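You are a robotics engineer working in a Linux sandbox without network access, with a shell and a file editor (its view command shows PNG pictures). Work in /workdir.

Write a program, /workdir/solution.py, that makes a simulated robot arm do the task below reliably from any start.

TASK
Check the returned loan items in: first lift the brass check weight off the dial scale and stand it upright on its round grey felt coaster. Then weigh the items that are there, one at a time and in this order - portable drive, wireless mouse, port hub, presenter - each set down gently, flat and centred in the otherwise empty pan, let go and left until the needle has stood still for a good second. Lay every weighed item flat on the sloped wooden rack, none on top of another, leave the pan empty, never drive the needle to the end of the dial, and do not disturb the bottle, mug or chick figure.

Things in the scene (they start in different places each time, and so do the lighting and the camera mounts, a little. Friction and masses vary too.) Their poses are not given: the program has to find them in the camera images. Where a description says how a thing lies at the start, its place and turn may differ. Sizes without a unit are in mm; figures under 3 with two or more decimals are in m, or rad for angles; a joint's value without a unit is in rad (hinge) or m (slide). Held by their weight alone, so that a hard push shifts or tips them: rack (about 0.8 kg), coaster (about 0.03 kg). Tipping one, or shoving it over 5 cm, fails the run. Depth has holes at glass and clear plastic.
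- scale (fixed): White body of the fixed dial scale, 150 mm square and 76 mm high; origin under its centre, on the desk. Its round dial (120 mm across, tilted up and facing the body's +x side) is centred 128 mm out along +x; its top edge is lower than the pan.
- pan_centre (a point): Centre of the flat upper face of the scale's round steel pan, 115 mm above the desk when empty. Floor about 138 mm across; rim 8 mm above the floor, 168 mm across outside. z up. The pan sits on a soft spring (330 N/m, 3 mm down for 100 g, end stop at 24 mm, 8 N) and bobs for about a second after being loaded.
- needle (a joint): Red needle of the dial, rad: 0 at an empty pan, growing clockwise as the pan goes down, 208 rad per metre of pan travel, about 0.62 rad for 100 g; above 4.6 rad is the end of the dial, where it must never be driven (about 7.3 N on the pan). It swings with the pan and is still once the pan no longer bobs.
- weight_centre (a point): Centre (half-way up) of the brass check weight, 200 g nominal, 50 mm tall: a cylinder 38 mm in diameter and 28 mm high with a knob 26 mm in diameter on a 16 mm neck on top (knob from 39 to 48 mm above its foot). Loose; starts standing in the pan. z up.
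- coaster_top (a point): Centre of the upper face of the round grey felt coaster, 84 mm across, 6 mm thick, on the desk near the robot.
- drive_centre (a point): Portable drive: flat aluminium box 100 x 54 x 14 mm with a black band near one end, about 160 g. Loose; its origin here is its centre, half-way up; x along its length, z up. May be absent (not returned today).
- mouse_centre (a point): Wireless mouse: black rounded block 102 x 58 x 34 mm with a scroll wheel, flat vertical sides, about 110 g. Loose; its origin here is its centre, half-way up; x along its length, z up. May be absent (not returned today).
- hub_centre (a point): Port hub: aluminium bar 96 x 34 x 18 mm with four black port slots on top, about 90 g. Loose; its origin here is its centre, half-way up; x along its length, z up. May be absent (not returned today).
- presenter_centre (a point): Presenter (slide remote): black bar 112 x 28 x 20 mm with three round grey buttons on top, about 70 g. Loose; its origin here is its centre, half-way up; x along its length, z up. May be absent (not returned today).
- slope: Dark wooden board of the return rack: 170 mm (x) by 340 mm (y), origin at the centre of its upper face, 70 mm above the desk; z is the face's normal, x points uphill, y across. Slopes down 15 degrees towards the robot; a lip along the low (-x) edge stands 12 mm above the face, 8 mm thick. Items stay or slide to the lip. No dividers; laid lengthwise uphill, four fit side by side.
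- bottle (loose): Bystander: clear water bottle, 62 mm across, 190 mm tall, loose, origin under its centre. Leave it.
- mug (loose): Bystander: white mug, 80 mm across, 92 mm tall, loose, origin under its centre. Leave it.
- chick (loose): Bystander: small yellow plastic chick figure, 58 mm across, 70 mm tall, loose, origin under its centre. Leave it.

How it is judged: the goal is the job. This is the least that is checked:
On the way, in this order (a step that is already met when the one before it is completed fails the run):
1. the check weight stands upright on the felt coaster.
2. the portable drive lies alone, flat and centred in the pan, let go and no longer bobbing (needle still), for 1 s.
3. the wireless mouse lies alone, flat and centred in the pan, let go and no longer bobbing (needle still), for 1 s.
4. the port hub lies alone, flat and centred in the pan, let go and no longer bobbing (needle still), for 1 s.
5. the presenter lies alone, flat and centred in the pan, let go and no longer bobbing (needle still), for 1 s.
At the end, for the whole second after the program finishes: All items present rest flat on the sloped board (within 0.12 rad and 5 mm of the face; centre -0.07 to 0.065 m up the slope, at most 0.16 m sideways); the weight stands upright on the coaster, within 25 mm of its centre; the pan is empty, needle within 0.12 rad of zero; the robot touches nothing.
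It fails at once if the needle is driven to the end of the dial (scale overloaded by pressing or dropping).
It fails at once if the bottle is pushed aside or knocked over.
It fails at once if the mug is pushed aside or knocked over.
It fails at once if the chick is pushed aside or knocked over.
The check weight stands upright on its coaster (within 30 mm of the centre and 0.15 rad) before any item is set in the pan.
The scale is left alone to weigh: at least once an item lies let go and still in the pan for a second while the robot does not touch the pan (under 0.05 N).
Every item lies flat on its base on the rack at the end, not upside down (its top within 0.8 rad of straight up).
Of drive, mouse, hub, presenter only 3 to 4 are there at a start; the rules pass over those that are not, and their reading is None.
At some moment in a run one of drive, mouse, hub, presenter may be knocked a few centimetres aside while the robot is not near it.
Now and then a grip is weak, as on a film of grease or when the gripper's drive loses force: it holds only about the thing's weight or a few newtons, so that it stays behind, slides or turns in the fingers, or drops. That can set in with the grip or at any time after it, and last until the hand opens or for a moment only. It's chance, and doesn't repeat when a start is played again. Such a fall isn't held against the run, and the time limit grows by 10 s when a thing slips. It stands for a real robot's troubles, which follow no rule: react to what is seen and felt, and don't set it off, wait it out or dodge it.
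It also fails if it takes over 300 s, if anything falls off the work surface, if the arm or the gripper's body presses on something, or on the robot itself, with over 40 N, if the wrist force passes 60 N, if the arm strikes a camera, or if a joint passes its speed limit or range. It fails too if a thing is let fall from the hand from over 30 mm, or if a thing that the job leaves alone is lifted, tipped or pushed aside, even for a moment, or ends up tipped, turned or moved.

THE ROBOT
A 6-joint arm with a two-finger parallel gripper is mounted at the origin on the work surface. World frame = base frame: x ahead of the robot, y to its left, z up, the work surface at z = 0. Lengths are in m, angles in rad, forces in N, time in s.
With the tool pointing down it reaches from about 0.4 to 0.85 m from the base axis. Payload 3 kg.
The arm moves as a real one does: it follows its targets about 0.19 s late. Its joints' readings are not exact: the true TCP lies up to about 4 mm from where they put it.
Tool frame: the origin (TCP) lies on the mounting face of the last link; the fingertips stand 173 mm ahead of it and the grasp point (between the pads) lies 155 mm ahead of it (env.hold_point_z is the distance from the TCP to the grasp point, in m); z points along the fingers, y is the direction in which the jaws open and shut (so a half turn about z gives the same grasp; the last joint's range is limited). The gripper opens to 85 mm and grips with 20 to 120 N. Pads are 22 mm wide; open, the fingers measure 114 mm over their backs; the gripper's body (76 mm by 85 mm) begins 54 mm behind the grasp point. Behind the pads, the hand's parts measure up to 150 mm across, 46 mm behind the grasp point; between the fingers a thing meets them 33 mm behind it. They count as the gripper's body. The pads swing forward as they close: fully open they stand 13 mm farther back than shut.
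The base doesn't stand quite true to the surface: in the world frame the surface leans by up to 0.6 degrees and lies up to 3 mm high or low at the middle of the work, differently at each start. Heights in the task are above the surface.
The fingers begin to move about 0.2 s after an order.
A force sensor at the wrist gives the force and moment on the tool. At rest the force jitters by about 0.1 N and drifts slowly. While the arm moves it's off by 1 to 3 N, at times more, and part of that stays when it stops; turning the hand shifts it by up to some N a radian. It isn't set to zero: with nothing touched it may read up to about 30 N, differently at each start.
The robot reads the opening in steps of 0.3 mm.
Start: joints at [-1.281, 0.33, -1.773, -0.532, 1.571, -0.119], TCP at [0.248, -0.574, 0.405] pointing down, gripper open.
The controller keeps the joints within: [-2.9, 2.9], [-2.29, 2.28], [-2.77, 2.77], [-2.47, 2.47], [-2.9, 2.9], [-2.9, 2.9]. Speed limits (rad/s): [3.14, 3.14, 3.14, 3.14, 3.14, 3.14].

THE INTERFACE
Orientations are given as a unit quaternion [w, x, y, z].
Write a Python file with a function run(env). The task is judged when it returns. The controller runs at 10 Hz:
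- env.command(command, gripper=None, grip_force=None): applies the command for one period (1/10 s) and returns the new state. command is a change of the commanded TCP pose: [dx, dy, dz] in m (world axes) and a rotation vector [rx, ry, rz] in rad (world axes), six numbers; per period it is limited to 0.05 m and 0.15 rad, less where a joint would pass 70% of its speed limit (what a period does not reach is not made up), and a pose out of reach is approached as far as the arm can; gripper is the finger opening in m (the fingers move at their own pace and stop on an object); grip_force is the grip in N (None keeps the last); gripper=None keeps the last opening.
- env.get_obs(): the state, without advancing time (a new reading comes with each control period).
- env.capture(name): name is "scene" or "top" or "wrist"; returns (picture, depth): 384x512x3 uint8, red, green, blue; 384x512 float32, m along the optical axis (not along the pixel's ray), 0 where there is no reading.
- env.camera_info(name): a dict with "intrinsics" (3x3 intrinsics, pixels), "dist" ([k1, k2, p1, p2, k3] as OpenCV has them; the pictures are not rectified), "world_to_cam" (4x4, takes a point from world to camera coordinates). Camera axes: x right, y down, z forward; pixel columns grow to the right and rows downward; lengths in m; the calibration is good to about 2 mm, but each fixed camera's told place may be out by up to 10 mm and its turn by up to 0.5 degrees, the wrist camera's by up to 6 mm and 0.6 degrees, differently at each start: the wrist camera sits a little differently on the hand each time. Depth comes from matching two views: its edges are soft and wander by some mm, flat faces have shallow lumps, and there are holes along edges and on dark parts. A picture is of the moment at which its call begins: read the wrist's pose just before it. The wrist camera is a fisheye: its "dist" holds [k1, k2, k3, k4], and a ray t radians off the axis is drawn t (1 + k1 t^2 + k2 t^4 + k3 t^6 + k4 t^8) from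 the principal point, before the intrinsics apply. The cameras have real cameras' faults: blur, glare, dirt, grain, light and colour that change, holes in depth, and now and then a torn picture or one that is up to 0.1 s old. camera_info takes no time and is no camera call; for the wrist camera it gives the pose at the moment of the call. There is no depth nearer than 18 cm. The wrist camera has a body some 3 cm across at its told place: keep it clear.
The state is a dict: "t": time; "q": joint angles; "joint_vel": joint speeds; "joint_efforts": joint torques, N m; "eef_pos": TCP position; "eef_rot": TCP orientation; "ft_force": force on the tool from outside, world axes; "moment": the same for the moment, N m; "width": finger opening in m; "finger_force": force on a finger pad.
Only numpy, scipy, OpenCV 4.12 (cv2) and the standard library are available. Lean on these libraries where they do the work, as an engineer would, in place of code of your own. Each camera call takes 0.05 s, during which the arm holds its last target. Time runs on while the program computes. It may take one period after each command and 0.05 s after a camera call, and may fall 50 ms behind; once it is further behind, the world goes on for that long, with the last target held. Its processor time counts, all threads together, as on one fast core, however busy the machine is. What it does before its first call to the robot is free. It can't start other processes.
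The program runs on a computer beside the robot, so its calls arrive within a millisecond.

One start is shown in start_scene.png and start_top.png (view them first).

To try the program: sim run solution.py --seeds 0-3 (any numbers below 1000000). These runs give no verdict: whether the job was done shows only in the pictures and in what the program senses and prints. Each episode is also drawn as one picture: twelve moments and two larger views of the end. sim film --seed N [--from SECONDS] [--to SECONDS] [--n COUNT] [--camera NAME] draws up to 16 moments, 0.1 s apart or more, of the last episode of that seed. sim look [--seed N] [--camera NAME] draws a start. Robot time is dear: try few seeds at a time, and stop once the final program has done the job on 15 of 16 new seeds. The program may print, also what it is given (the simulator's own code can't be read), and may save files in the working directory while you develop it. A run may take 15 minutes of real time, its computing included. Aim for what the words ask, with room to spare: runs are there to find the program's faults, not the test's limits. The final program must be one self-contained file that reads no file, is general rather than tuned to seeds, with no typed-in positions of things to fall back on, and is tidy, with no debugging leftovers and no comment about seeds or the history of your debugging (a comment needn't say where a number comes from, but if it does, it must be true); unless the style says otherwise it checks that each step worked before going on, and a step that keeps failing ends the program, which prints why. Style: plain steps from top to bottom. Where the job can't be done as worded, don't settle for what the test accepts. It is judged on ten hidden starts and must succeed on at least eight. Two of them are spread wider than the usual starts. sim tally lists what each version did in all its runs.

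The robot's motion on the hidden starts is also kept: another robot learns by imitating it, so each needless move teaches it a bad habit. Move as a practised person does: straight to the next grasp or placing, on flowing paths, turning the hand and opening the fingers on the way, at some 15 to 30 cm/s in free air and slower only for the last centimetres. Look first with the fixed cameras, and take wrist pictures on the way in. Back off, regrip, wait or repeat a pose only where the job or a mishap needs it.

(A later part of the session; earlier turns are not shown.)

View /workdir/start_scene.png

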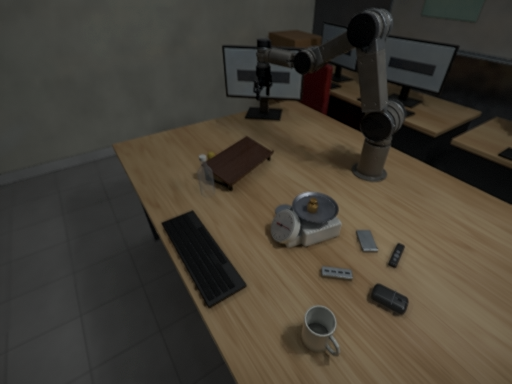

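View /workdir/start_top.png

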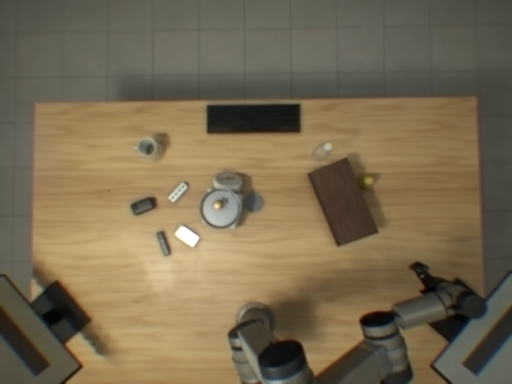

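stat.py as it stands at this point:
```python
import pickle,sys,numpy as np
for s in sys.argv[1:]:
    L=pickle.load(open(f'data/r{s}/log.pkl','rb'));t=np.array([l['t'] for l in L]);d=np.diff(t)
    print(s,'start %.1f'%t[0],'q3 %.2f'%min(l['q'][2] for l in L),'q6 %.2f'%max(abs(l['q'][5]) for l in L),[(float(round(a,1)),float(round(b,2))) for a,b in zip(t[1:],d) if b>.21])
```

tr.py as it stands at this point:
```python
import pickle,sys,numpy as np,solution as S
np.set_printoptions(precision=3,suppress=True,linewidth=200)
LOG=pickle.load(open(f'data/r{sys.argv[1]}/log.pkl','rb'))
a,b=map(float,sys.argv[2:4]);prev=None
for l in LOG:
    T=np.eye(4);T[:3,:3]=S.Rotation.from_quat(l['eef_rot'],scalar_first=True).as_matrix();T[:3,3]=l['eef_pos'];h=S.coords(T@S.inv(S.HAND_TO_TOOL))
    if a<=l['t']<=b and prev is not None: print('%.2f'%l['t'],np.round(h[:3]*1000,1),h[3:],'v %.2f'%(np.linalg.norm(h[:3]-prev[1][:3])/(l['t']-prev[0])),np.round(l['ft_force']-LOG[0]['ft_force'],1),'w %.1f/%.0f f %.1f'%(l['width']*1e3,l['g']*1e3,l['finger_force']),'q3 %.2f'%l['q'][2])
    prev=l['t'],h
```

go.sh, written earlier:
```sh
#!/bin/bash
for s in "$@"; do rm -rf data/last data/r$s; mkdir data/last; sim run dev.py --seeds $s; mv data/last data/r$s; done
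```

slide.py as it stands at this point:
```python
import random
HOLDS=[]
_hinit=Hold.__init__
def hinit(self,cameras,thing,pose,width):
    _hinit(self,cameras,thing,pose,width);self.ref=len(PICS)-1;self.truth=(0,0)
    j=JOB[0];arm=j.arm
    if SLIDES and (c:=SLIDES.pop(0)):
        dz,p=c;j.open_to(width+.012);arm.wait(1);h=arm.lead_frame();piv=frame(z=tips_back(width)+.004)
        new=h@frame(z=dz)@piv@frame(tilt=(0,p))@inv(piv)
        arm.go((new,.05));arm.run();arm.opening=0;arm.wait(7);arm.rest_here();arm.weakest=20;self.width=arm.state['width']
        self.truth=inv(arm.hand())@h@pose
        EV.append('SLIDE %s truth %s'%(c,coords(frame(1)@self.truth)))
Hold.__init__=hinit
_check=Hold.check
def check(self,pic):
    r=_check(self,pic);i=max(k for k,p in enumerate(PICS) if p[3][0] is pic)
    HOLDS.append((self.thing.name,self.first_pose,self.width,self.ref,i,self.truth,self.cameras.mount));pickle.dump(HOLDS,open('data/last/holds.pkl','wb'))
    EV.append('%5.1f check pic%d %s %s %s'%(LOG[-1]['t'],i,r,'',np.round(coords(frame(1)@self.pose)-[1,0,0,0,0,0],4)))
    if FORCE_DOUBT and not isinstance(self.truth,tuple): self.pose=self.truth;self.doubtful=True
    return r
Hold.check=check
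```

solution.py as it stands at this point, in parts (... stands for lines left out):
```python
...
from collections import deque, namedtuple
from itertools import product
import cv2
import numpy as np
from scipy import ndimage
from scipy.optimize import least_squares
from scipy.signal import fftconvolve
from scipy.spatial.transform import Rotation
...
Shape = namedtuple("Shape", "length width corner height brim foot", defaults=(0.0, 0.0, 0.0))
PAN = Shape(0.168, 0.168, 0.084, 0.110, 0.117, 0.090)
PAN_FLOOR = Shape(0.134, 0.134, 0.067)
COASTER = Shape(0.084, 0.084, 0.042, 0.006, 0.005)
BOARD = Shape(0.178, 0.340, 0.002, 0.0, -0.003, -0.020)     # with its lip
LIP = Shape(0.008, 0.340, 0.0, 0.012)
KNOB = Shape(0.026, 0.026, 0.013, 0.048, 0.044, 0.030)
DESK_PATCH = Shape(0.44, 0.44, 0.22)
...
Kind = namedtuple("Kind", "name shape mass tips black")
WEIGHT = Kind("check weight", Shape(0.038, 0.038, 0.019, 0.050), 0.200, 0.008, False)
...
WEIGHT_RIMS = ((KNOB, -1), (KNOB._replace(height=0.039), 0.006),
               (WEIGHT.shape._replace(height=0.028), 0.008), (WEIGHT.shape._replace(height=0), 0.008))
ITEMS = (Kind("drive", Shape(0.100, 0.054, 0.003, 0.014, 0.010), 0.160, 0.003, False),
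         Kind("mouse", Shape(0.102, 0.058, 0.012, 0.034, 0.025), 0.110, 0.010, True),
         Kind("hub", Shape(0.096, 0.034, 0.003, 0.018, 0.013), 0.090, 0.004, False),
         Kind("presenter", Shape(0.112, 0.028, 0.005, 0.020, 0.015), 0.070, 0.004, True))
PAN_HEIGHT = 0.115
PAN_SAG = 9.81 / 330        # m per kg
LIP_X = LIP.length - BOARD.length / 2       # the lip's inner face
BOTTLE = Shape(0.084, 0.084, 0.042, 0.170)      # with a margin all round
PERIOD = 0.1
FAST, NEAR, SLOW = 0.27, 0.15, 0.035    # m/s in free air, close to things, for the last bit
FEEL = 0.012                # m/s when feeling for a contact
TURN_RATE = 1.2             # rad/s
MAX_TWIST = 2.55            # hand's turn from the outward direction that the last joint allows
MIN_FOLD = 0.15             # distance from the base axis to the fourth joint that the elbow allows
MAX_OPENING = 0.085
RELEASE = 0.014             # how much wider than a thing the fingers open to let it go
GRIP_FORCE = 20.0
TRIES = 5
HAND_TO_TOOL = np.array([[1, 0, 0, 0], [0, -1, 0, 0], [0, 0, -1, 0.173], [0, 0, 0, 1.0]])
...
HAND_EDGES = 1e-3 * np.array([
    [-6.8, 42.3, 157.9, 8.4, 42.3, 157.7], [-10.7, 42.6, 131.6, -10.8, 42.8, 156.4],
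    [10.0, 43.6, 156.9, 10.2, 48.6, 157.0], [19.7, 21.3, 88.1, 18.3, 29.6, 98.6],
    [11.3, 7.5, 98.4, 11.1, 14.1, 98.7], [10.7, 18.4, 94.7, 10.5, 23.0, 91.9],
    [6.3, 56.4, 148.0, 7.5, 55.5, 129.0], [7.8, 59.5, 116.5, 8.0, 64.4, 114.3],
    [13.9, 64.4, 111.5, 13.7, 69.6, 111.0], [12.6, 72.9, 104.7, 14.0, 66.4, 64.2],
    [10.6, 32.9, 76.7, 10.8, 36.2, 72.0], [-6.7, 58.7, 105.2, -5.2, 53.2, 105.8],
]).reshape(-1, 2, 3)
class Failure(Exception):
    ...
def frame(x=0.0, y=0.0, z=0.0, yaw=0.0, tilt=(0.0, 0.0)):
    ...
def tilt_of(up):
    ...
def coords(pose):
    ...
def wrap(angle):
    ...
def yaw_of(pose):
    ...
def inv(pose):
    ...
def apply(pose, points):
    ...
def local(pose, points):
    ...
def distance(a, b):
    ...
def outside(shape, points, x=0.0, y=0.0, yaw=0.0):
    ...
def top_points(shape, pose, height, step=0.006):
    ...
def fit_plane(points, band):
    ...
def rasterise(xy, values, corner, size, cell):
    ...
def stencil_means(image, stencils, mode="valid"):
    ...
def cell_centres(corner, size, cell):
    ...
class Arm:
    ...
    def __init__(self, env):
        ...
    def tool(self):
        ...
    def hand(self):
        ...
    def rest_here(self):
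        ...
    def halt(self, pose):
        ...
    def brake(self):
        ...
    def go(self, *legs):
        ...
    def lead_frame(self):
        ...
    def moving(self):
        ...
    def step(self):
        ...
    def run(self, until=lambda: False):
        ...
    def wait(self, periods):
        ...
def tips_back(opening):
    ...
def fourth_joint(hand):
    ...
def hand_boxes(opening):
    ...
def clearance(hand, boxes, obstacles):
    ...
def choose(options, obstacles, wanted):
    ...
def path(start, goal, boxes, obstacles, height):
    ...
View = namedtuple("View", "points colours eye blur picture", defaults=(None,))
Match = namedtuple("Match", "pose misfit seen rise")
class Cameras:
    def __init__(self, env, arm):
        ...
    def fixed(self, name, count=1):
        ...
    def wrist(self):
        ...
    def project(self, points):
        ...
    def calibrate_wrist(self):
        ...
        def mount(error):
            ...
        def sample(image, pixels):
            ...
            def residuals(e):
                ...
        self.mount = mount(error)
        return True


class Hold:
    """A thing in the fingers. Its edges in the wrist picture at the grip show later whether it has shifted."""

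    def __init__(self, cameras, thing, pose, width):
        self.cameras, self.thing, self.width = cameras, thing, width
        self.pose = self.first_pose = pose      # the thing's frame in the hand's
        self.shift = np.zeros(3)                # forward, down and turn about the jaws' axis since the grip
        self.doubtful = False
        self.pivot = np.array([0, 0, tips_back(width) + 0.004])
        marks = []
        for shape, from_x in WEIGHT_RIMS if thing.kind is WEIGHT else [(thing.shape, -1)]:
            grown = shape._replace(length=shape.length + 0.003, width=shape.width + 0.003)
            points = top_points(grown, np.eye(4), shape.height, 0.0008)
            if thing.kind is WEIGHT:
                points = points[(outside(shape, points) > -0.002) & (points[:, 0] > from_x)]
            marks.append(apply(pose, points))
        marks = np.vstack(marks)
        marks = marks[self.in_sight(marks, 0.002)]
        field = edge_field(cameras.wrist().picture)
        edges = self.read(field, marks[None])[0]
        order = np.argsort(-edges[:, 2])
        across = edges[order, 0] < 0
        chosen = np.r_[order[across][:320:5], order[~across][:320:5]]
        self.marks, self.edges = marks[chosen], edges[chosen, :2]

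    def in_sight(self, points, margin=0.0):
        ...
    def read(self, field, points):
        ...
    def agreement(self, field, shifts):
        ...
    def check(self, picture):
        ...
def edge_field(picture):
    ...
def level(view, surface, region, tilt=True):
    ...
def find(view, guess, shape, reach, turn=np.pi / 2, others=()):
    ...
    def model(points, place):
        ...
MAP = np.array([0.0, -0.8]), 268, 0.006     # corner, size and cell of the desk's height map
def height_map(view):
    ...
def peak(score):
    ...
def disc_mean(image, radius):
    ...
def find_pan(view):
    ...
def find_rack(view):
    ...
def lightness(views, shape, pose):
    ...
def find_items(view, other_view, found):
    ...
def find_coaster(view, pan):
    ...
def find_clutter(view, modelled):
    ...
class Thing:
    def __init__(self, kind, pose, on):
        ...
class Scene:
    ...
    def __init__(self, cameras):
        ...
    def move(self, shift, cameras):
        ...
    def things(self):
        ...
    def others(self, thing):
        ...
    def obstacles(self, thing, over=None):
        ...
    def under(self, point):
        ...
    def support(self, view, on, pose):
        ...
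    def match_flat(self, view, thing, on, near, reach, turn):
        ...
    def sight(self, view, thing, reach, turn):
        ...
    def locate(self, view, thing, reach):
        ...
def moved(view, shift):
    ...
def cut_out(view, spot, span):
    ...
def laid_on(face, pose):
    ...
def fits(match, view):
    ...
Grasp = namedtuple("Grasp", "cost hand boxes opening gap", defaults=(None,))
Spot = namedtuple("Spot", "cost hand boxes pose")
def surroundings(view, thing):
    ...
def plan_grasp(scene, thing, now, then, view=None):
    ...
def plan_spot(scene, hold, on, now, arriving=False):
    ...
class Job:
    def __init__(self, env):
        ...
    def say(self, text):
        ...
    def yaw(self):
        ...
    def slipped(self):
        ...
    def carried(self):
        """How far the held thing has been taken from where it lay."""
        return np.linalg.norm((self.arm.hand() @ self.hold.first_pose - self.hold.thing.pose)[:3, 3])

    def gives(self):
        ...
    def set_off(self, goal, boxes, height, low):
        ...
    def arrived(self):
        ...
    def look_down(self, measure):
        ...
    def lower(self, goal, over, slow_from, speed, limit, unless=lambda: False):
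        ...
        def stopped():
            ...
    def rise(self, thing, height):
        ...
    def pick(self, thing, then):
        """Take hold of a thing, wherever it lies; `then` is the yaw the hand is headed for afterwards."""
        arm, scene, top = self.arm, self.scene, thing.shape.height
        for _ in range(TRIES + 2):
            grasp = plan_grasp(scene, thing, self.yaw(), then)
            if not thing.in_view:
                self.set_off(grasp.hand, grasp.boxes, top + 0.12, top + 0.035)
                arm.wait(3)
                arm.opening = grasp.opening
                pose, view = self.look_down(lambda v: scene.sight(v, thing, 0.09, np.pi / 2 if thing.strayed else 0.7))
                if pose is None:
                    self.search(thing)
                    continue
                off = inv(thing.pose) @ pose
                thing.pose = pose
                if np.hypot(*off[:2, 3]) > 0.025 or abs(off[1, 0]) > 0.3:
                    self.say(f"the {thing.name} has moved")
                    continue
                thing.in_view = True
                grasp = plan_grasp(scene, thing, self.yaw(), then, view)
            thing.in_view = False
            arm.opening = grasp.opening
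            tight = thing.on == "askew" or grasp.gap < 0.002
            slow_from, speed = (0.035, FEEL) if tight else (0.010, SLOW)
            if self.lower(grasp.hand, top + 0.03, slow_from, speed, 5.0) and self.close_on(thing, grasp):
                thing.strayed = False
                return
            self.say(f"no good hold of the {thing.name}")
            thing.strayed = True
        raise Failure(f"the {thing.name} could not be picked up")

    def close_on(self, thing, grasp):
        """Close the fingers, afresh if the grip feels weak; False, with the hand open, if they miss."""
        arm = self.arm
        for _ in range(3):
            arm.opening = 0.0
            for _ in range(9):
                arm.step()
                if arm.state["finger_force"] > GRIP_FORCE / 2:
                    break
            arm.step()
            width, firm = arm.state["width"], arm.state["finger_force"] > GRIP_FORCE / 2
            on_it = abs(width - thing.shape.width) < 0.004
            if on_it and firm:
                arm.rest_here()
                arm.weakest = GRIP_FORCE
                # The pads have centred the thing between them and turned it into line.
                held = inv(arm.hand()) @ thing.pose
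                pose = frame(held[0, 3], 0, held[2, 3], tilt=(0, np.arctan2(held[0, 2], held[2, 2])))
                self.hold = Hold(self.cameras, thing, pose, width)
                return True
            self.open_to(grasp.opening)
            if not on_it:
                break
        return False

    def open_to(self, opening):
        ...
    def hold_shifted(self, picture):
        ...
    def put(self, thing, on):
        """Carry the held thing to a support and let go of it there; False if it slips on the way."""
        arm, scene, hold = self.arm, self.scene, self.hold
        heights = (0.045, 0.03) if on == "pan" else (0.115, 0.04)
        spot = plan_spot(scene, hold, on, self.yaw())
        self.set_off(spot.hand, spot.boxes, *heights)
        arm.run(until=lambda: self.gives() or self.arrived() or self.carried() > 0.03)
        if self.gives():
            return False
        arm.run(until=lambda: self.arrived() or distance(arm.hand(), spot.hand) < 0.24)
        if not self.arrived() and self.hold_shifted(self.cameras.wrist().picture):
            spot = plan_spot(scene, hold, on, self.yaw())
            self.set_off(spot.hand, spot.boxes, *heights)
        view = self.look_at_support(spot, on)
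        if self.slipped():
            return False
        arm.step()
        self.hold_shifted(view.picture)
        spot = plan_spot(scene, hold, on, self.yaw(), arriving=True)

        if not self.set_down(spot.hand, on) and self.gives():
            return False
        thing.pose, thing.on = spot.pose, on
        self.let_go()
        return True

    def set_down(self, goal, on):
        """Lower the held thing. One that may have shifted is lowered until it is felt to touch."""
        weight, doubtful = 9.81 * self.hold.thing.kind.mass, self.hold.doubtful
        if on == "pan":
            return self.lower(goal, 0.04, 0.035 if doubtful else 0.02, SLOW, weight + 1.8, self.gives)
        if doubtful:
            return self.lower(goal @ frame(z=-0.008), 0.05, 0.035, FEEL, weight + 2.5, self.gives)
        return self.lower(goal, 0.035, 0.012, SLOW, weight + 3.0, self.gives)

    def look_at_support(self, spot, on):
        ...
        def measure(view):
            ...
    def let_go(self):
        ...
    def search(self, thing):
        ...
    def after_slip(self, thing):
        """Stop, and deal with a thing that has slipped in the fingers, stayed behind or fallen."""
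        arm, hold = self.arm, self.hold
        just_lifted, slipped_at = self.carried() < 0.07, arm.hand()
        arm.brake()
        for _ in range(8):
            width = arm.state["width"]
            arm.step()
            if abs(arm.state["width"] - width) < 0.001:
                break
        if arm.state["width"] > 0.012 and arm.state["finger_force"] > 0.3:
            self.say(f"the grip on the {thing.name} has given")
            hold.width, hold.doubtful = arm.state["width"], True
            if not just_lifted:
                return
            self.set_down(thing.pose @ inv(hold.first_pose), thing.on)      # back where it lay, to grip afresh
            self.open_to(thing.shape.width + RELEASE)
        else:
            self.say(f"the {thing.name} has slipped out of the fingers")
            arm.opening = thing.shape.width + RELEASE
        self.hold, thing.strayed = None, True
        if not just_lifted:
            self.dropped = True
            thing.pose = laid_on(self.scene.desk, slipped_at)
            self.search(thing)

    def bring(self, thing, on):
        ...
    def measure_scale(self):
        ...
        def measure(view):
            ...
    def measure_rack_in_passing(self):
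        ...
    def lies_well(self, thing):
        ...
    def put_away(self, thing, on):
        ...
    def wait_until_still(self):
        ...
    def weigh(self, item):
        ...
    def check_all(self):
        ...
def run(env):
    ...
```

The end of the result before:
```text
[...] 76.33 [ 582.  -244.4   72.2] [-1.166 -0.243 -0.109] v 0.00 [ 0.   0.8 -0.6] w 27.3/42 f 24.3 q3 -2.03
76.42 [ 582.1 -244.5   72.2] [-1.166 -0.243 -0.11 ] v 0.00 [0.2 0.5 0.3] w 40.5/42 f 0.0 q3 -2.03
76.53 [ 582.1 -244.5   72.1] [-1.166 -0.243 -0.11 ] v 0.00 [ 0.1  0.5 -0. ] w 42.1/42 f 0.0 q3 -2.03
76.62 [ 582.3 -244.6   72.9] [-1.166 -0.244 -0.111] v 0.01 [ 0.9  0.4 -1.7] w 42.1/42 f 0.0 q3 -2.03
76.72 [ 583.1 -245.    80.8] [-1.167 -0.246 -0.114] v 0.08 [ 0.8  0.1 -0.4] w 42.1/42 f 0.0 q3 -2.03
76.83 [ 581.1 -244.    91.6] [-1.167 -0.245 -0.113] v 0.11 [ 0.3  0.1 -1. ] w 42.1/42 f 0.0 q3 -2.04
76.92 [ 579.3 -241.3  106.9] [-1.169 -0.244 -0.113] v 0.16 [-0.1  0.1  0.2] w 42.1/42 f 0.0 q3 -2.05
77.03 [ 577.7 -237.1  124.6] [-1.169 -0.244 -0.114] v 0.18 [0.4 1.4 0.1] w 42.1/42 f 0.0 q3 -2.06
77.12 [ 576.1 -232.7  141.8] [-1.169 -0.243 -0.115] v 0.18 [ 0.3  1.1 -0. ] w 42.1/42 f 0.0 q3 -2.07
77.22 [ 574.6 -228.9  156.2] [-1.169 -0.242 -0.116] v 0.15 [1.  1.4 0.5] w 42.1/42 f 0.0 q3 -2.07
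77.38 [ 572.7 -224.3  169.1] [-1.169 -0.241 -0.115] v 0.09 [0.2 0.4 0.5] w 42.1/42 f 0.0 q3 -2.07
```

```bash
cd /workdir && python3 - <<'E'
s=open('solution.py').read()
s=s.replace("self.close_on(thing, grasp):","self.close_on(thing, grasp.opening):")
s=s.replace("def close_on(self, thing, grasp):","def close_on(self, thing, opening):")
s=s.replace("            self.open_to(grasp.opening)\n            if not on_it","            self.open_to(opening)\n            if not on_it")
s=s.replace("""        just_lifted, slipped_at = self.carried() < 0.07, arm.hand()
""","""        carried, slipped_at, opening = self.carried(), arm.hand(), thing.shape.width + RELEASE
        just_lifted = carried < 0.07
""")
s=s.replace("""            self.open_to(thing.shape.width + RELEASE)
        else:
            self.say(f"the {thing.name} has slipped out of the fingers")
            arm.opening = thing.shape.width + RELEASE
""","""            self.open_to(opening)
            if carried < 0.01 and self.close_on(thing, opening):
                return
        else:
            self.say(f"the {thing.name} has slipped out of the fingers")
            arm.opening = opening
""")
open('solution.py','w').write(s)
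E
cat > knock.py <<'E'
_lg=Job.let_go
def lg(self):
    on=self.hold.thing.on;_lg(self)
    w=[i for i in self.scene.items if i.on=='desk']
    if w and on!='pan' and KNOCKS and (k:=KNOCKS.pop(0)): w[0].pose=w[0].pose@frame(k[0],k[1],0,k[2])
Job.let_go=lg
# fake a weak force reading n periods after the grip
_h3=Hold.__init__
WK={'n':None}
def h3(self,*a):
    _h3(self,*a);WK['n']=WEAK.pop(0) if WEAK else None
Hold.__init__=h3
_st=Arm.step
def st(self):
    _st(self)
    if WK['n'] is not None:
        WK['n']-=1
        if WK['n']<0: self.weakest=2;WK['n']=None
Arm.step=st
E
mk(){ echo "$1" > x.py; cat slide.py drop.py knock.py >> x.py; python3 mkdev.py x.py; }; mk "SLIDES=[];FORCE_DOUBT=False;DROPS=[None]*9+[4];KNOCKS=[None,(.04,.04,.5),None,(-.03,.05,-.4)];WEAK=[5,12,0,18,None,22,6,None]"; ./go.sh 118;  mk "SLIDES=[];FORCE_DOUBT=False;DROPS=[];KNOCKS=[];WEAK=[]"; ./go.sh 120; python3 stat.py 118 120
```

```text
seed 118: ran (102.9 s, 0.4 s of it while the program computed)
  peaks (forces smoothed over 0.04 s; joint_speed as a share of its limit): {'wrist_N': 37.82, 'joint_speed': 0.55}
  printed:
      0.0 s  found: drive, mouse, hub, presenter
      6.4 s  the grip on the check weight has given
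     14.2 s  the grip on the check weight has given
     18.2 s  the check weight is on the coaster
     21.6 s  the grip on the drive has given
     28.0 s  the grip on the drive has given
     32.4 s  the drive is weighed
     39.3 s  the drive is on the rack
     42.7 s  the mouse has moved
     50.7 s  the grip on the mouse has given
     54.9 s  the mouse is weighed
     58.6 s  the grip on the mouse has given
     63.7 s  the mouse is on the rack
     72.7 s  the hub is weighed
     79.1 s  the hub is on the rack
     82.7 s  the presenter has moved
     86.5 s  the presenter has slipped out of the fingers
     86.7 s  found the presenter on the desk
     94.5 s  the presenter is weighed
    100.8 s  the presenter is on the rack
    100.9 s  done
seed 118 drawn, picture: /workdir/pics/film_62_118.png
1 run
seed 120: ran (58.73 s, 0.17 s of it while the program computed)
  peaks (forces smoothed over 0.04 s; joint_speed as a share of its limit): {'wrist_N': 4.76, 'joint_speed': 0.36}
  printed:
      0.0 s  found: drive, hub, presenter
      9.2 s  the check weight is on the coaster
     17.4 s  the drive is weighed
     24.0 s  the drive is on the rack
     34.8 s  the hub is weighed
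     41.4 s  the hub is on the rack
     50.9 s  the presenter is weighed
     57.1 s  the presenter is on the rack
     57.3 s  done
seed 120 drawn, picture: /workdir/pics/film_63_120.png
1 run
118 start 0.6 q3 -2.63 q6 2.11 []
120 start 0.6 q3 -2.68 q6 1.83 []
```

```bash
cd /workdir && python3 - <<'E'
import pickle,numpy as np
L=pickle.load(open('data/r118/log.pkl','rb'));f0=L[0]['ft_force']
print([(round(l['t'],1),round(float(np.linalg.norm(l['ft_force']-f0)),1)) for l in L if np.linalg.norm(l['ft_force']-f0)>6])
E
python3 tr.py 118 5.5 10 | cut -c1-110; grep -v "check pic" data/r118/ev.txt | sed -n '8,40p'
```

View /workdir/pics/film_62_118.png

```text
[(17.0, 12.7), (17.1, 22.5), (25.0, 32.4), (25.1, 37.4), (25.2, 36.2), (62.5, 7.6), (62.6, 12.4), (68.0, 8.2)]
5.53 [607.6  47.4 114.4] [-1.162  0.009  0.001] v 0.00 [ 0.2 -0.   0.5] w 36.9/0 f 26.1 q3 -1.96
5.63 [607.6  47.4 114.4] [-1.162  0.009  0.001] v 0.00 [0.5 0.  0.7] w 36.9/0 f 26.1 q3 -1.96
5.78 [607.6  47.4 114.3] [-1.162  0.009  0.001] v 0.00 [ 0.6 -0.2  0.4] w 36.9/0 f 26.1 q3 -1.96
5.88 [607.6  47.4 114.3] [-1.162  0.009  0.001] v 0.00 [ 0.4 -0.2  0.6] w 36.9/0 f 26.1 q3 -1.96
5.98 [605.8  47.5 116.3] [-1.162  0.009  0.006] v 0.03 [ 0.7  0.2 -1.2] w 36.9/0 f 26.1 q3 -1.96
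6.08 [603.8  47.6 123.3] [-1.162  0.01   0.011] v 0.07 [ 0.4  0.2 -2.6] w 36.9/0 f 25.9 q3 -1.96
6.18 [602.9  47.6 135.6] [-1.175  0.009  0.006] v 0.12 [ 1.4  0.6 -3.1] w 36.9/0 f 25.9 q3 -1.96
6.28 [600.9  45.5 149.4] [-1.214  0.009 -0.004] v 0.14 [ 2.5  0.2 -0.2] w 36.9/0 f 25.9 q3 -1.96
6.38 [591.3  42.  156.1] [-1.275  0.009 -0.005] v 0.12 [ 0.2 -0.8 -1.8] w 36.9/0 f 25.9 q3 -1.99
6.48 [584.7  39.6 159.2] [-1.313  0.009 -0.005] v 0.08 [-0.3 -0.8 -2. ] w 36.9/0 f 25.9 q3 -2.01
6.58 [581.2  38.1 159.5] [-1.321  0.009 -0.003] v 0.04 [-0.2 -0.2 -2.5] w 36.9/0 f 25.9 q3 -2.02
6.68 [580.3  37.5 159.2] [-1.292  0.009 -0.001] v 0.01 [ 0.2 -0.6 -2.1] w 36.9/0 f 25.9 q3 -2.02
6.78 [580.1  37.5 159. ] [-1.23   0.009 -0.   ] v 0.00 [ 0.4 -0.4 -2.1] w 36.9/0 f 25.9 q3 -2.02
6.88 [580.   37.5 158.9] [-1.14   0.009  0.001] v 0.00 [-0.6 -0.1 -2.6] w 36.9/0 f 25.9 q3 -2.02
6.98 [582.5  37.3 159.5] [-1.033  0.009 -0.001] v 0.03 [-0.2  0.2 -2.8] w 36.9/0 f 25.9 q3 -2.01
7.08 [585.2  37.1 159.3] [-0.919  0.009 -0.001] v 0.03 [-0.6 -0.1 -1.7] w 36.9/0 f 25.9 q3 -2.01
7.18 [587.8  37.  158.9] [-0.802  0.009 -0.001] v 0.03 [-0.4  0.3 -2.5] w 36.9/0 f 26.0 q3 -2.00
7.28 [590.6  36.8 158.6] [-0.685  0.009 -0.001] v 0.03 [ 0.1  0.6 -2.4] w 36.9/0 f 26.0 q3 -1.99
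7.38 [593.3  37.3 158.2] [-0.566  0.009 -0.002] v 0.03 [-1.1 -0.6 -2.6] w 36.9/0 f 26.0 q3 -1.98
7.48 [595.9  38.2 157.8] [-0.446  0.009 -0.002] v 0.03 [-1.4 -0.5 -2. ] w 36.9/0 f 26.0 q3 -1.97
7.58 [598.6  39.1 157.4] [-0.327  0.009 -0.002] v 0.03 [ 0.6 -0.  -2.1] w 36.9/0 f 26.0 q3 -1.96
7.68 [601.   40.2 156.2] [-0.218  0.01  -0.001] v 0.03 [-0.7  0.7 -1.9] w 36.9/0 f 26.0 q3 -1.95
7.78 [602.2  40.9 153.5] [-0.131  0.01   0.002] v 0.03 [ 0.2  0.2 -2.3] w 36.9/0 f 25.9 q3 -1.95
7.88 [602.2  41.4 149.3] [-0.07   0.011  0.008] v 0.04 [-0.8  0.4 -2.8] w 36.9/0 f 25.9 q3 -1.95
7.98 [603.3  41.8 146.1] [-0.035  0.011  0.007] v 0.03 [-0.3  0.2 -1.5] w 36.9/0 f 25.9 q3 -1.95
8.08 [604.9  43.  142.6] [-0.017  0.011  0.004] v 0.04 [-0.6  0.1 -2. ] w 36.9/0 f 25.9 q3 -1.95
8.18 [606.3  44.3 139.2] [-0.009  0.01   0.002] v 0.04 [-0.7  0.1 -2.1] w 36.9/0 f 25.9 q3 -1.95
8.28 [607.6  45.3 136.1] [-0.004  0.01  -0.001] v 0.03 [-0.4  0.5 -1.9] w 36.9/0 f 25.9 q3 -1.95
8.38 [608.9  45.9 133.4] [-0.002  0.01  -0.003] v 0.03 [-0.4  0.6 -2.2] w 36.9/0 f 25.9 q3 -1.95
8.48 [609.8  46.2 130.5] [-0.001  0.01  -0.005] v 0.03 [-0.   0.1 -1. ] w 36.9/0 f 25.9 q3 -1.95
8.58 [608.9  46.4 126. ] [-0.001  0.01  -0.003] v 0.05 [-0.7 -0.2 -2.2] w 36.9/0 f 25.9 q3 -1.95
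8.68 [608.3  46.6 122. ] [-0.     0.01  -0.001] v 0.04 [-0.6  0.2 -2.2] w 36.9/0 f 25.9 q3 -1.96
8.78 [607.9  46.6 118.9] [-0.     0.01  -0.001] v 0.03 [ 0.1  0.1 -1. ] w 36.9/0 f 25.9 q3 -1.96
8.88 [607.8  46.7 116.8] [-0.     0.01  -0.001] v 0.02 [-0.1  0.1 -0.4] w 36.9/0 f 26.1 q3 -1.96
8.98 [607.7  46.7 115.5] [-0.     0.01  -0.001] v 0.01 [-0.1 -0.  -0.3] w 36.9/52 f 26.1 q3 -1.96
9.08 [607.6  46.7 114.8] [-0.    0.01 -0.  ] v 0.01 [-0.1  0.   0.1] w 36.9/52 f 26.1 q3 -1.96
9.18 [607.5  46.7 114.5] [-0.    0.01 -0.  ] v 0.00 [-0.5 -0.1  0.4] w 50.1/52 f 0.0 q3 -1.96
9.28 [607.5  46.7 114.4] [-0.    0.01 -0.  ] v 0.00 [-0.4  0.1  0. ] w 52.1/52 f 0.0 q3 -1.96
9.38 [607.5  46.7 114.5] [-0.    0.01 -0.  ] v 0.00 [-0.2  0.   0.1] w 52.1/52 f 0.0 q3 -1.96
9.48 [605.6  46.8 116.3] [-0.     0.011  0.006] v 0.03 [-0.5 -0.3  0. ] w 52.1/52 f 0.0 q3 -1.96
9.58 [604.2  46.9 123.9] [-0.     0.011  0.009] v 0.08 [-0.2  0.3  0.2] w 52.1/62 f 0.0 q3 -1.96
9.68 [605.1  46.8 136.7] [-0.     0.011  0.007] v 0.13 [-0.3 -0.2  0.3] w 52.1/62 f 0.0 q3 -1.95
9.78 [605.4  46.8 150.8] [-0.     0.011  0.006] v 0.14 [ 0.4  0.1 -0.3] w 61.9/62 f 0.0 q3 -1.93
9.88 [605.6  46.8 167.2] [0.001 0.011 0.006] v 0.16 [0.2 0.8 0.5] w 61.9/62 f 0.0 q3 -1.92
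9.98 [606.   46.8 186.3] [0.001 0.011 0.007] v 0.19 [-0.2  1.4 -0.2] w 61.9/62 f 0.0 q3 -1.89
  3.9 pic10 find 26x26 d=[ 1.3 -0.6  0. ] mis 0.11 seen 1.00 rise 1.2 z 107.3
  3.9 choose Grasp cost 0.00 gap 10.2 [ 6.080e-01  4.700e-02  1.140e-01 -1.162e+00  1.000e-02  1.000e-03]
  5.6 choose Spot cost 0.31 gap 18.6 [ 4.380e-01 -1.400e-02  1.200e-02 -2.209e+00  9.000e-03  2.000e-03]
  6.4 ## the grip on the check weight has given
  9.2 choose Grasp cost 0.00 gap 17.3 [ 0.608  0.047  0.114 -0.     0.01   0.001]
 10.5 pic12 find 26x26 d=[1.2 1.  0. ] mis 0.08 seen 1.00 rise 1.3 z 107.3
 10.6 pic13 find 26x26 d=[ 0.5  1.1 -0. ] mis 0.10 seen 1.00 rise 1.5 z 107.3
 10.6 choose Grasp cost 0.00 gap 18.0 [ 0.608  0.048  0.114 -0.     0.01   0.001]
 12.3 choose Spot cost 0.58 gap 16.7 [ 0.435 -0.02   0.012 -0.524  0.01   0.001]
 13.9 pic16 find 84x84 d=[ 0.2 -2.1  0. ] mis 0.10 seen 0.83 rise 0.0 z -1.5
 14.0 pic17 find 84x84 d=[ 0.1 -2.2  0. ] mis 0.10 seen 0.76 rise -0.1 z -1.3
 14.2 ## the grip on the check weight has given
 14.2 choose Spot cost 0.42 gap 18.7 [ 0.432 -0.012  0.012 -0.524  0.011  0.002]
 17.2 pic18 find 100x54 d=[-0.8  0.6 -0.7] mis 0.15 seen 0.99 rise 0.9 z 0.5
 18.2 pic19 find 26x26 d=[ 0.5  1.6 -0. ] mis 0.11 seen 1.00 rise 1.3 z 4.4
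 18.2 ## the check weight is on the coaster
 18.2 choose Grasp cost 0.65 gap 66.5 [ 4.420e-01  2.430e-01 -1.000e-03 -1.751e+00  1.100e-02  1.000e-03]
 19.8 pic20 find 100x54 d=[-5.2 -3.2 -0.5] mis 0.08 seen 0.95 rise -0.1 z -0.2
 19.9 pic21 find 100x54 d=[-5.2 -3.2 -1.2] mis 0.08 seen 0.95 rise -0.0 z -0.1
 19.9 choose Grasp cost 0.29 gap 11.0 [ 4.440e-01  2.370e-01 -1.000e-03 -1.772e+00  9.000e-03  2.000e-03]
 21.4 choose Spot cost 0.00 gap 1000.0 [ 0.588  0.049  0.108 -1.393  0.011  0.002]
 21.6 ## the grip on the drive has given
 25.8 choose Spot cost 0.00 gap 1000.0 [ 0.588  0.049  0.109  0.177  0.011 -0.001]
 27.7 choose Spot cost 0.00 gap 1000.0 [ 0.588  0.049  0.109  0.177  0.011 -0.001]
 28.0 ## the grip on the drive has given
 28.0 choose Spot cost 0.00 gap 1000.0 [ 0.588  0.049  0.109 -0.419  0.01  -0.   ]
 29.0 choose Spot cost 0.00 gap 1000.0 [ 0.588  0.049  0.109 -0.419  0.01  -0.   ]
 32.4 pic34 find 100x54 d=[ 0.2 -0.1  0.3] mis 0.07 seen 0.97 rise -0.0 z 109.5
 32.4 ## the drive is weighed
 32.4 choose Grasp cost 0.20 gap 19.0 [ 0.588  0.049  0.108 -0.413  0.01   0.001]
 34.0 choose Spot cost 0.18 gap 1000.0 [ 0.351 -0.467  0.058 -1.014 -0.21  -0.141]
 36.9 pic37 find 178x340 d=[ 1.9 -1.   0.5] mis 0.12 seen 0.78 rise -0.0 z 65.4
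 37.1 pic38 find 178x340 d=[ 2.1 -1.5  0.7] mis 0.12 seen 0.78 rise 0.0 z 65.5
```

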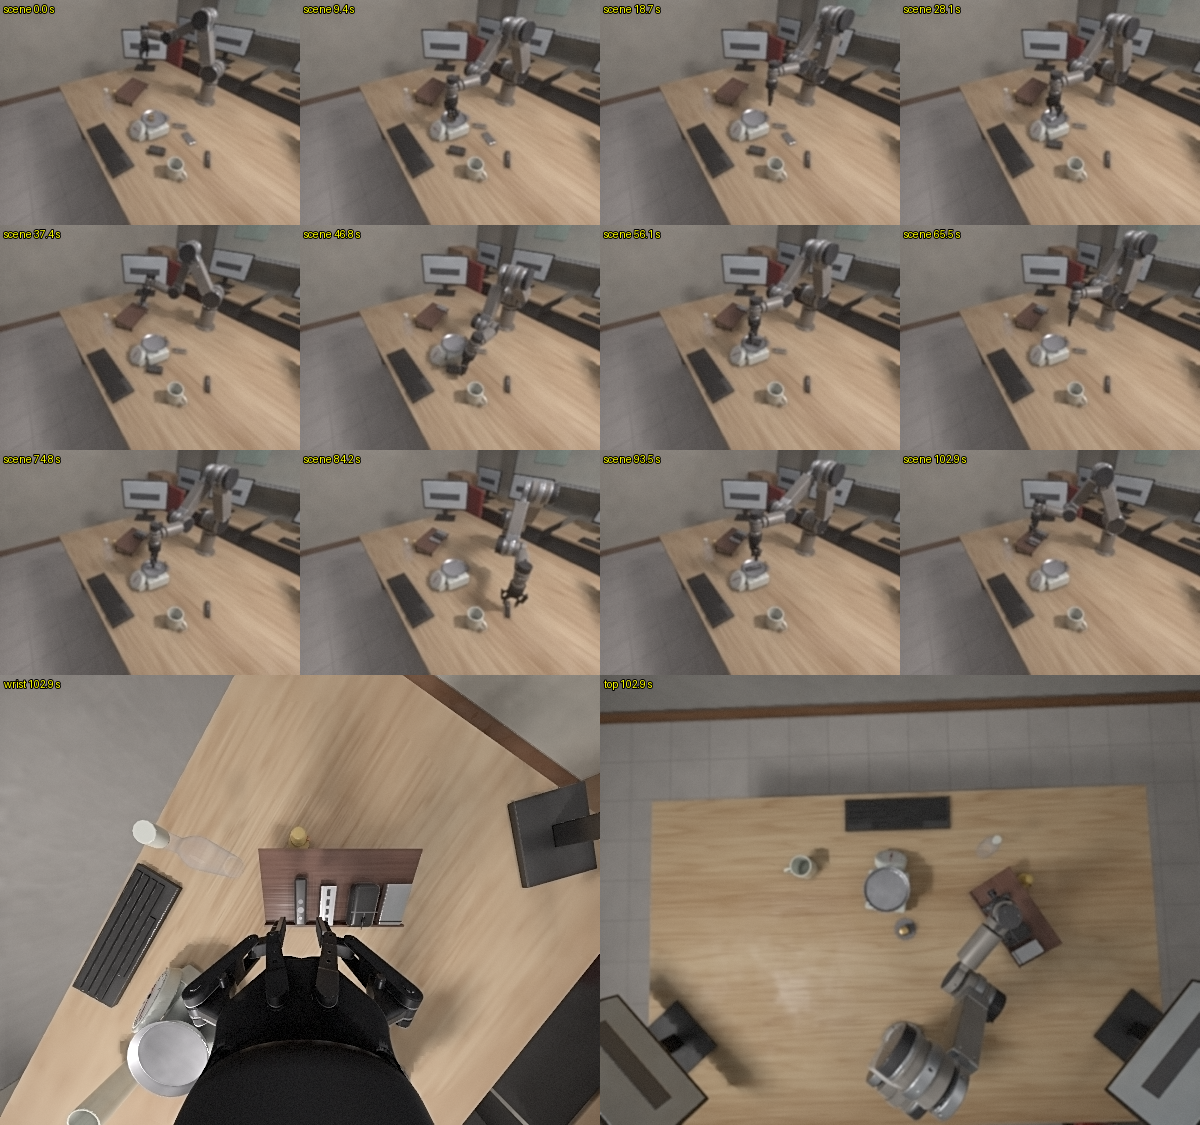

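```bash
cd /workdir && python3 tr.py 118 67.3 68.6 | cut -c1-110; awk '$1>63 && $1<69' data/r118/ev.txt; python3 - <<'E'
s=open('solution.py').read()
s=s.replace("""    def __init__(self, cameras, thing, pose, width):
        self.cameras, self.thing, self.width = cameras, thing, width
        self.pose = self.first_pose = pose      # the thing's frame in the hand's
""","""    def __init__(self, cameras, thing, hand, width):
        self.cameras, self.thing, self.taken_at, self.width = cameras, thing, hand, width
        # The thing's frame in the hand's: the pads have centred it between them and turned it into line.
        held = inv(hand) @ thing.pose
        pose = frame(held[0, 3], 0, held[2, 3], tilt=(0, np.arctan2(held[0, 2], held[2, 2])))
        self.pose = self.first_pose = pose
""")
s=s.replace("""                # The pads have centred the thing between them and turned it into line.
                held = inv(arm.hand()) @ thing.pose
                pose = frame(held[0, 3], 0, held[2, 3], tilt=(0, np.arctan2(held[0, 2], held[2, 2])))
                self.hold = Hold(self.cameras, thing, pose, width)
""","""                self.hold = Hold(self.cameras, thing, arm.hand(), width)
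""")
s=s.replace("np.linalg.norm((self.arm.hand() @ self.hold.first_pose - self.hold.thing.pose)[:3, 3])","np.linalg.norm((self.arm.hand() - self.hold.taken_at)[:3, 3])")
s=s.replace("self.set_down(thing.pose @ inv(hold.first_pose), thing.on)      # back","self.set_down(hold.taken_at, thing.on)      # back")
s=s.replace("""
        if not self.set_down(spot.hand, on) and self.gives():
""","""        overrun = np.clip(hold.shift[1], 0, 0.006)      # a slide may have been overrated
        if not self.set_down(spot.hand @ frame(z=-overrun), on) and self.gives():
""")
s=s.replace('''"""Lower the held thing. One that may have shifted is lowered until it is felt to touch."""''','''"""Lower the held thing, feeling for its touch; one that may have shifted goes slowly for longer."""''')
s=s.replace("return self.lower(goal @ frame(z=-0.008), 0.05, 0.035, FEEL","return self.lower(goal, 0.05, 0.035, FEEL")
open('solution.py','w').write(s)
s=open('slide.py').read().replace("def hinit(self,cameras,thing,pose,width):\n    _hinit(self,cameras,thing,pose,width);","def hinit(self,cameras,thing,hand,width):\n    _hinit(self,cameras,thing,hand,width);pose=self.pose;")
open('slide.py','w').write(s)
E
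```

```text
67.33 [401.2 131.1   4.7] [-0.77   0.008  0.006] v 0.03 [ 0.   0.6 -0.1] w 58.0/58 f 0.0 q3 -2.59
67.43 [402.1 130.6   3. ] [-0.771  0.008  0.005] v 0.02 [-0.2  0.   0.2] w 58.0/0 f 0.0 q3 -2.59
67.53 [402.7 130.2   2.2] [-0.772  0.009  0.005] v 0.01 [-0.1  0.3 -0.1] w 58.0/0 f 0.0 q3 -2.59
67.63 [403.  130.1   2. ] [-0.772  0.009  0.004] v 0.00 [-0.   0.3  0.3] w 44.9/0 f 0.0 q3 -2.59
67.73 [403.4 130.    2. ] [-0.772  0.009  0.003] v 0.00 [ 0.2  0.5 -0.4] w 33.5/0 f 19.8 q3 -2.59
67.83 [403.5 130.    2. ] [-0.772  0.009  0.003] v 0.00 [ 0.2  0.2 -0.7] w 33.5/0 f 20.1 q3 -2.59
67.98 [403.6 129.9   2. ] [-0.772  0.009  0.003] v 0.00 [-1.4  0.3  8. ] w 33.5/0 f 21.1 q3 -2.59
68.08 [404.1 130.    2.9] [-0.772  0.01   0.001] v 0.01 [ 0.3  0.2 -0.7] w 33.5/0 f 20.1 q3 -2.59
68.18 [405.4 130.2   7.7] [-0.772  0.01   0.   ] v 0.05 [-0.   0.  -1.3] w 33.5/0 f 20.1 q3 -2.59
68.28 [408.1 130.1  17.8] [-0.773  0.01  -0.003] v 0.10 [ 0.1  0.1 -2.1] w 33.5/0 f 20.1 q3 -2.59
68.38 [410.3 129.3  32.5] [-0.774  0.01  -0.003] v 0.15 [ 0.1  1.1 -1. ] w 33.5/0 f 20.1 q3 -2.59
68.48 [410.5 127.6  50. ] [-0.776  0.009  0.004] v 0.18 [-0.6  0.5 -1.6] w 33.5/0 f 20.1 q3 -2.58
 63.7 pic62 find 102x58 d=[-6.4  1.1 -0. ] mis 0.07 seen 0.95 rise -0.3 z 57.4
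 63.7 ## the mouse is on the rack
 63.7 choose Grasp cost 0.63 gap 20.5 [ 0.401  0.135  0.002 -0.786  0.01   0.001]
 66.1 pic63 find 96x34 d=[ 5.  -1.7 -0.1] mis 0.09 seen 1.00 rise 0.1 z -1.1
 66.3 pic64 find 96x34 d=[ 5.2 -1.6  0.8] mis 0.10 seen 0.95 rise 0.2 z -1.0
 66.3 choose Grasp cost 0.59 gap 11.7 [ 0.404  0.13   0.002 -0.772  0.01   0.003]
 67.8 choose Spot cost 0.00 gap 1000.0 [ 0.58   0.059  0.114 -0.891  0.01   0.001]
 68.5 check pic66 False  [ 0.0121  0.     -0.0029  0.     -0.      0.0001]
```

```bash
cd /workdir && mk(){ echo "$1" > x.py; cat slide.py drop.py knock.py >> x.py; python3 mkdev.py x.py; }; mk "SLIDES=[None]*7+[(.005,.2),None,None,None,(.006,-.15)];FORCE_DOUBT=False;DROPS=[];KNOCKS=[];WEAK=[4,None,0,None,4,None,5,None,None,3]"; ./go.sh 127; python3 - <<'E'
import pickle,numpy as np
L=pickle.load(open('data/r127/log.pkl','rb'));f0=L[0]['ft_force']
print([(round(l['t'],1),round(float(np.linalg.norm(l['ft_force']-f0)),1)) for l in L if np.linalg.norm(l['ft_force']-f0)>6])
E
grep -E "SLIDE|True|##" data/r127/ev.txt
```

```text
seed 127: ran (93.02 s, 0.22 s of it while the program computed)
  peaks (forces smoothed over 0.04 s; joint_speed as a share of its limit): {'wrist_N': 10.07, 'joint_speed': 0.42}
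  printed:
      0.0 s  found: drive, mouse, hub
      6.4 s  the grip on the check weight has given
     15.4 s  the check weight is on the coaster
     19.4 s  the grip on the drive has given
     25.9 s  the drive is weighed
     28.2 s  the grip on the drive has given
     38.1 s  the drive is on the rack
     44.0 s  the grip on the mouse has given
     53.4 s  the grip on the mouse has given
     58.2 s  the mouse is weighed
     65.0 s  the mouse is on the rack
     70.3 s  the grip on the hub has given
     81.5 s  the hub is weighed
     86.2 s  the grip on the hub has given
     91.4 s  the hub is on the rack
     91.5 s  done
seed 127 drawn, picture: /workdir/pics/film_64_127.png
1 run
[(43.4, 9.2), (51.1, 10.5), (51.2, 12.3), (52.2, 7.4), (69.6, 7.9), (70.0, 10.9), (90.5, 8.2), (90.6, 7.5)]
  0.0 ## found: drive, mouse, hub
  6.4 ## the grip on the check weight has given
 15.4 ## the check weight is on the coaster
 19.4 ## the grip on the drive has given
 25.9 ## the drive is weighed
 28.2 ## the grip on the drive has given
 38.1 ## the drive is on the rack
 44.0 ## the grip on the mouse has given
SLIDE (0.005, 0.2) truth [ 1.00372819e+00 -2.11877086e-04 -9.35518272e-03 -4.62237160e-04
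 53.4 check pic48 True  [ 0.0028  0.     -0.008   0.     -0.     -0.2001]
 53.4 ## the grip on the mouse has given
 58.2 ## the mouse is weighed
 65.0 ## the mouse is on the rack
 70.3 ## the grip on the hub has given
 81.5 ## the hub is weighed
SLIDE (0.006, -0.15) truth [ 9.98022900e-01 -1.79683525e-04 -8.74704009e-03 -1.35212500e-03
 86.2 check pic79 True  [-0.0015  0.     -0.0089  0.     -0.      0.1299]
 86.2 ## the grip on the hub has given
 91.4 ## the hub is on the rack
 91.5 ## done
```

```bash
cd /workdir && python3 -m pyflakes solution.py 2>&1 | head; awk 'length>120{print FILENAME": "FNR": "length}' solution.py; python3 - <<'E'
import ast,re,collections
s=open('solution.py').read();t=ast.parse(s)
names=collections.Counter(re.findall(r'[A-Za-z_]\w*',s))
print([n.name for n in ast.walk(t) if isinstance(n,(ast.FunctionDef,ast.ClassDef)) and names[n.name]<2])
print({n.id for n in ast.walk(t) if isinstance(n,ast.Name) and isinstance(n.ctx,ast.Store) and names[n.id]<2})
for f in ast.walk(t):
    if isinstance(f,ast.FunctionDef):
        st={n.id for n in ast.walk(f) if isinstance(n,ast.Name) and isinstance(n.ctx,ast.Store)}|{a.arg for a in f.args.args}
        ld={n.id for n in ast.walk(f) if isinstance(n,ast.Name) and isinstance(n.ctx,ast.Load)}
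        if st-ld-{'_','self'}: print(f.name,st-ld-{'_','self'})
E
grep -n "#" solution.py | grep -v -- "----"; sed -n '/^    def after_slip/,/^    def bring/p' solution.py
```

```text
solution.py: 1308: 121
[]
set()
in_sight {'z', 'y'}
19:# A shape is a rounded rectangle. It stands out from the height `foot` up to `height`, and from
20:# above its outline is seen at about the height `brim`.
25:BOARD = Shape(0.178, 0.340, 0.002, 0.0, -0.003, -0.020)     # with its lip
30:# `tips` is how high above the thing's base the fingertips take hold.
33:# The weight's rims, each with the x from which on the wrist camera sees it.
42:PAN_SAG = 9.81 / 330        # m per kg
43:LIP_X = LIP.length - BOARD.length / 2       # the lip's inner face
44:BOTTLE = Shape(0.084, 0.084, 0.042, 0.170)      # with a margin all round
47:FAST, NEAR, SLOW = 0.27, 0.15, 0.035    # m/s in free air, close to things, for the last bit
48:FEEL = 0.012                # m/s when feeling for a contact
49:TURN_RATE = 1.2             # rad/s
50:MAX_TWIST = 2.55            # hand's turn from the outward direction that the last joint allows
51:MIN_FOLD = 0.15             # distance from the base axis to the fourth joint that the elbow allows
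53:RELEASE = 0.014             # how much wider than a thing the fingers open to let it go
59:# Straight edges of the open hand's outline as the wrist camera sees it: two ends each, in mm in
60:# the tool frame, for the +y half. The other half is the mirror image.
180:        self.weakest = 0.0      # least finger force since this was last set
265:    return np.array([[0, 0.011, opening / 2 + 0.008, 0.0],              # pads
266:                     [0, 0.011, opening / 2 + 0.015, back + 0.008],     # backs of the fingers
267:                     [0, 0.019, opening / 2 + 0.033, back + 0.042],     # knuckles
268:                     [0, 0.019, opening * 0.3 + 0.050, 0.064],          # outer links
270:                     [0, 0.038, 0.043, 0.072],                          # body
271:                     [0.070, 0.030, 0.020, 0.122]])                     # camera
303:    for place in way[1:-1]:     # swing wide of the base
311:    while i < len(way) - 1:     # bridge the dips
322:# Points in the base frame with their colours, the camera's place and the softness of depth edges.
422:        # The thing's frame in the hand's: the pads have centred it between them and turned it into line.
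426:        self.shift = np.zeros(3)                # forward, down and turn about the jaws' axis since the grip
521:    # Each ray is drawn where it crosses the height of the brim, which takes out the parallax.
559:MAP = np.array([0.0, -0.8]), 268, 0.006     # corner, size and cell of the desk's height map
659:    # Only the cap of the clear bottle gives depth: its body is put under it.
672:        self.on = on            # flat on the "desk", "pan", "rack" or "coaster", or else "askew"
673:        self.in_view = False    # the hand is over it and has just measured it
674:        self.strayed = False    # it got where it is by a mishap
892:        # The rack is filled from the end that is farther from the bottle, each item just off the lip.
1089:        overrun = np.clip(hold.shift[1], 0, 0.006)      # a slide may have been overrated
1187:            self.set_down(hold.taken_at, thing.on)      # back where it lay, to grip afresh
    def after_slip(self, thing):
        """Stop, and deal with a thing that has slipped in the fingers, stayed behind or fallen."""
        arm, hold = self.arm, self.hold
        carried, slipped_at, opening = self.carried(), arm.hand(), thing.shape.width + RELEASE
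        just_lifted = carried < 0.07
        arm.brake()
        for _ in range(8):
            width = arm.state["width"]
            arm.step()
            if abs(arm.state["width"] - width) < 0.001:
                break
        if arm.state["width"] > 0.012 and arm.state["finger_force"] > 0.3:
            self.say(f"the grip on the {thing.name} has given")
            hold.width, hold.doubtful = arm.state["width"], True
            if not just_lifted:
                return
            self.set_down(hold.taken_at, thing.on)      # back where it lay, to grip afresh
            self.open_to(opening)
            if carried < 0.01 and self.close_on(thing, opening):
                return
        else:
            self.say(f"the {thing.name} has slipped out of the fingers")
            arm.opening = opening
        self.hold, thing.strayed = None, True
        if not just_lifted:
            self.dropped = True
            thing.pose = laid_on(self.scene.desk, slipped_at)
            self.search(thing)

    def bring(self, thing, on):
```

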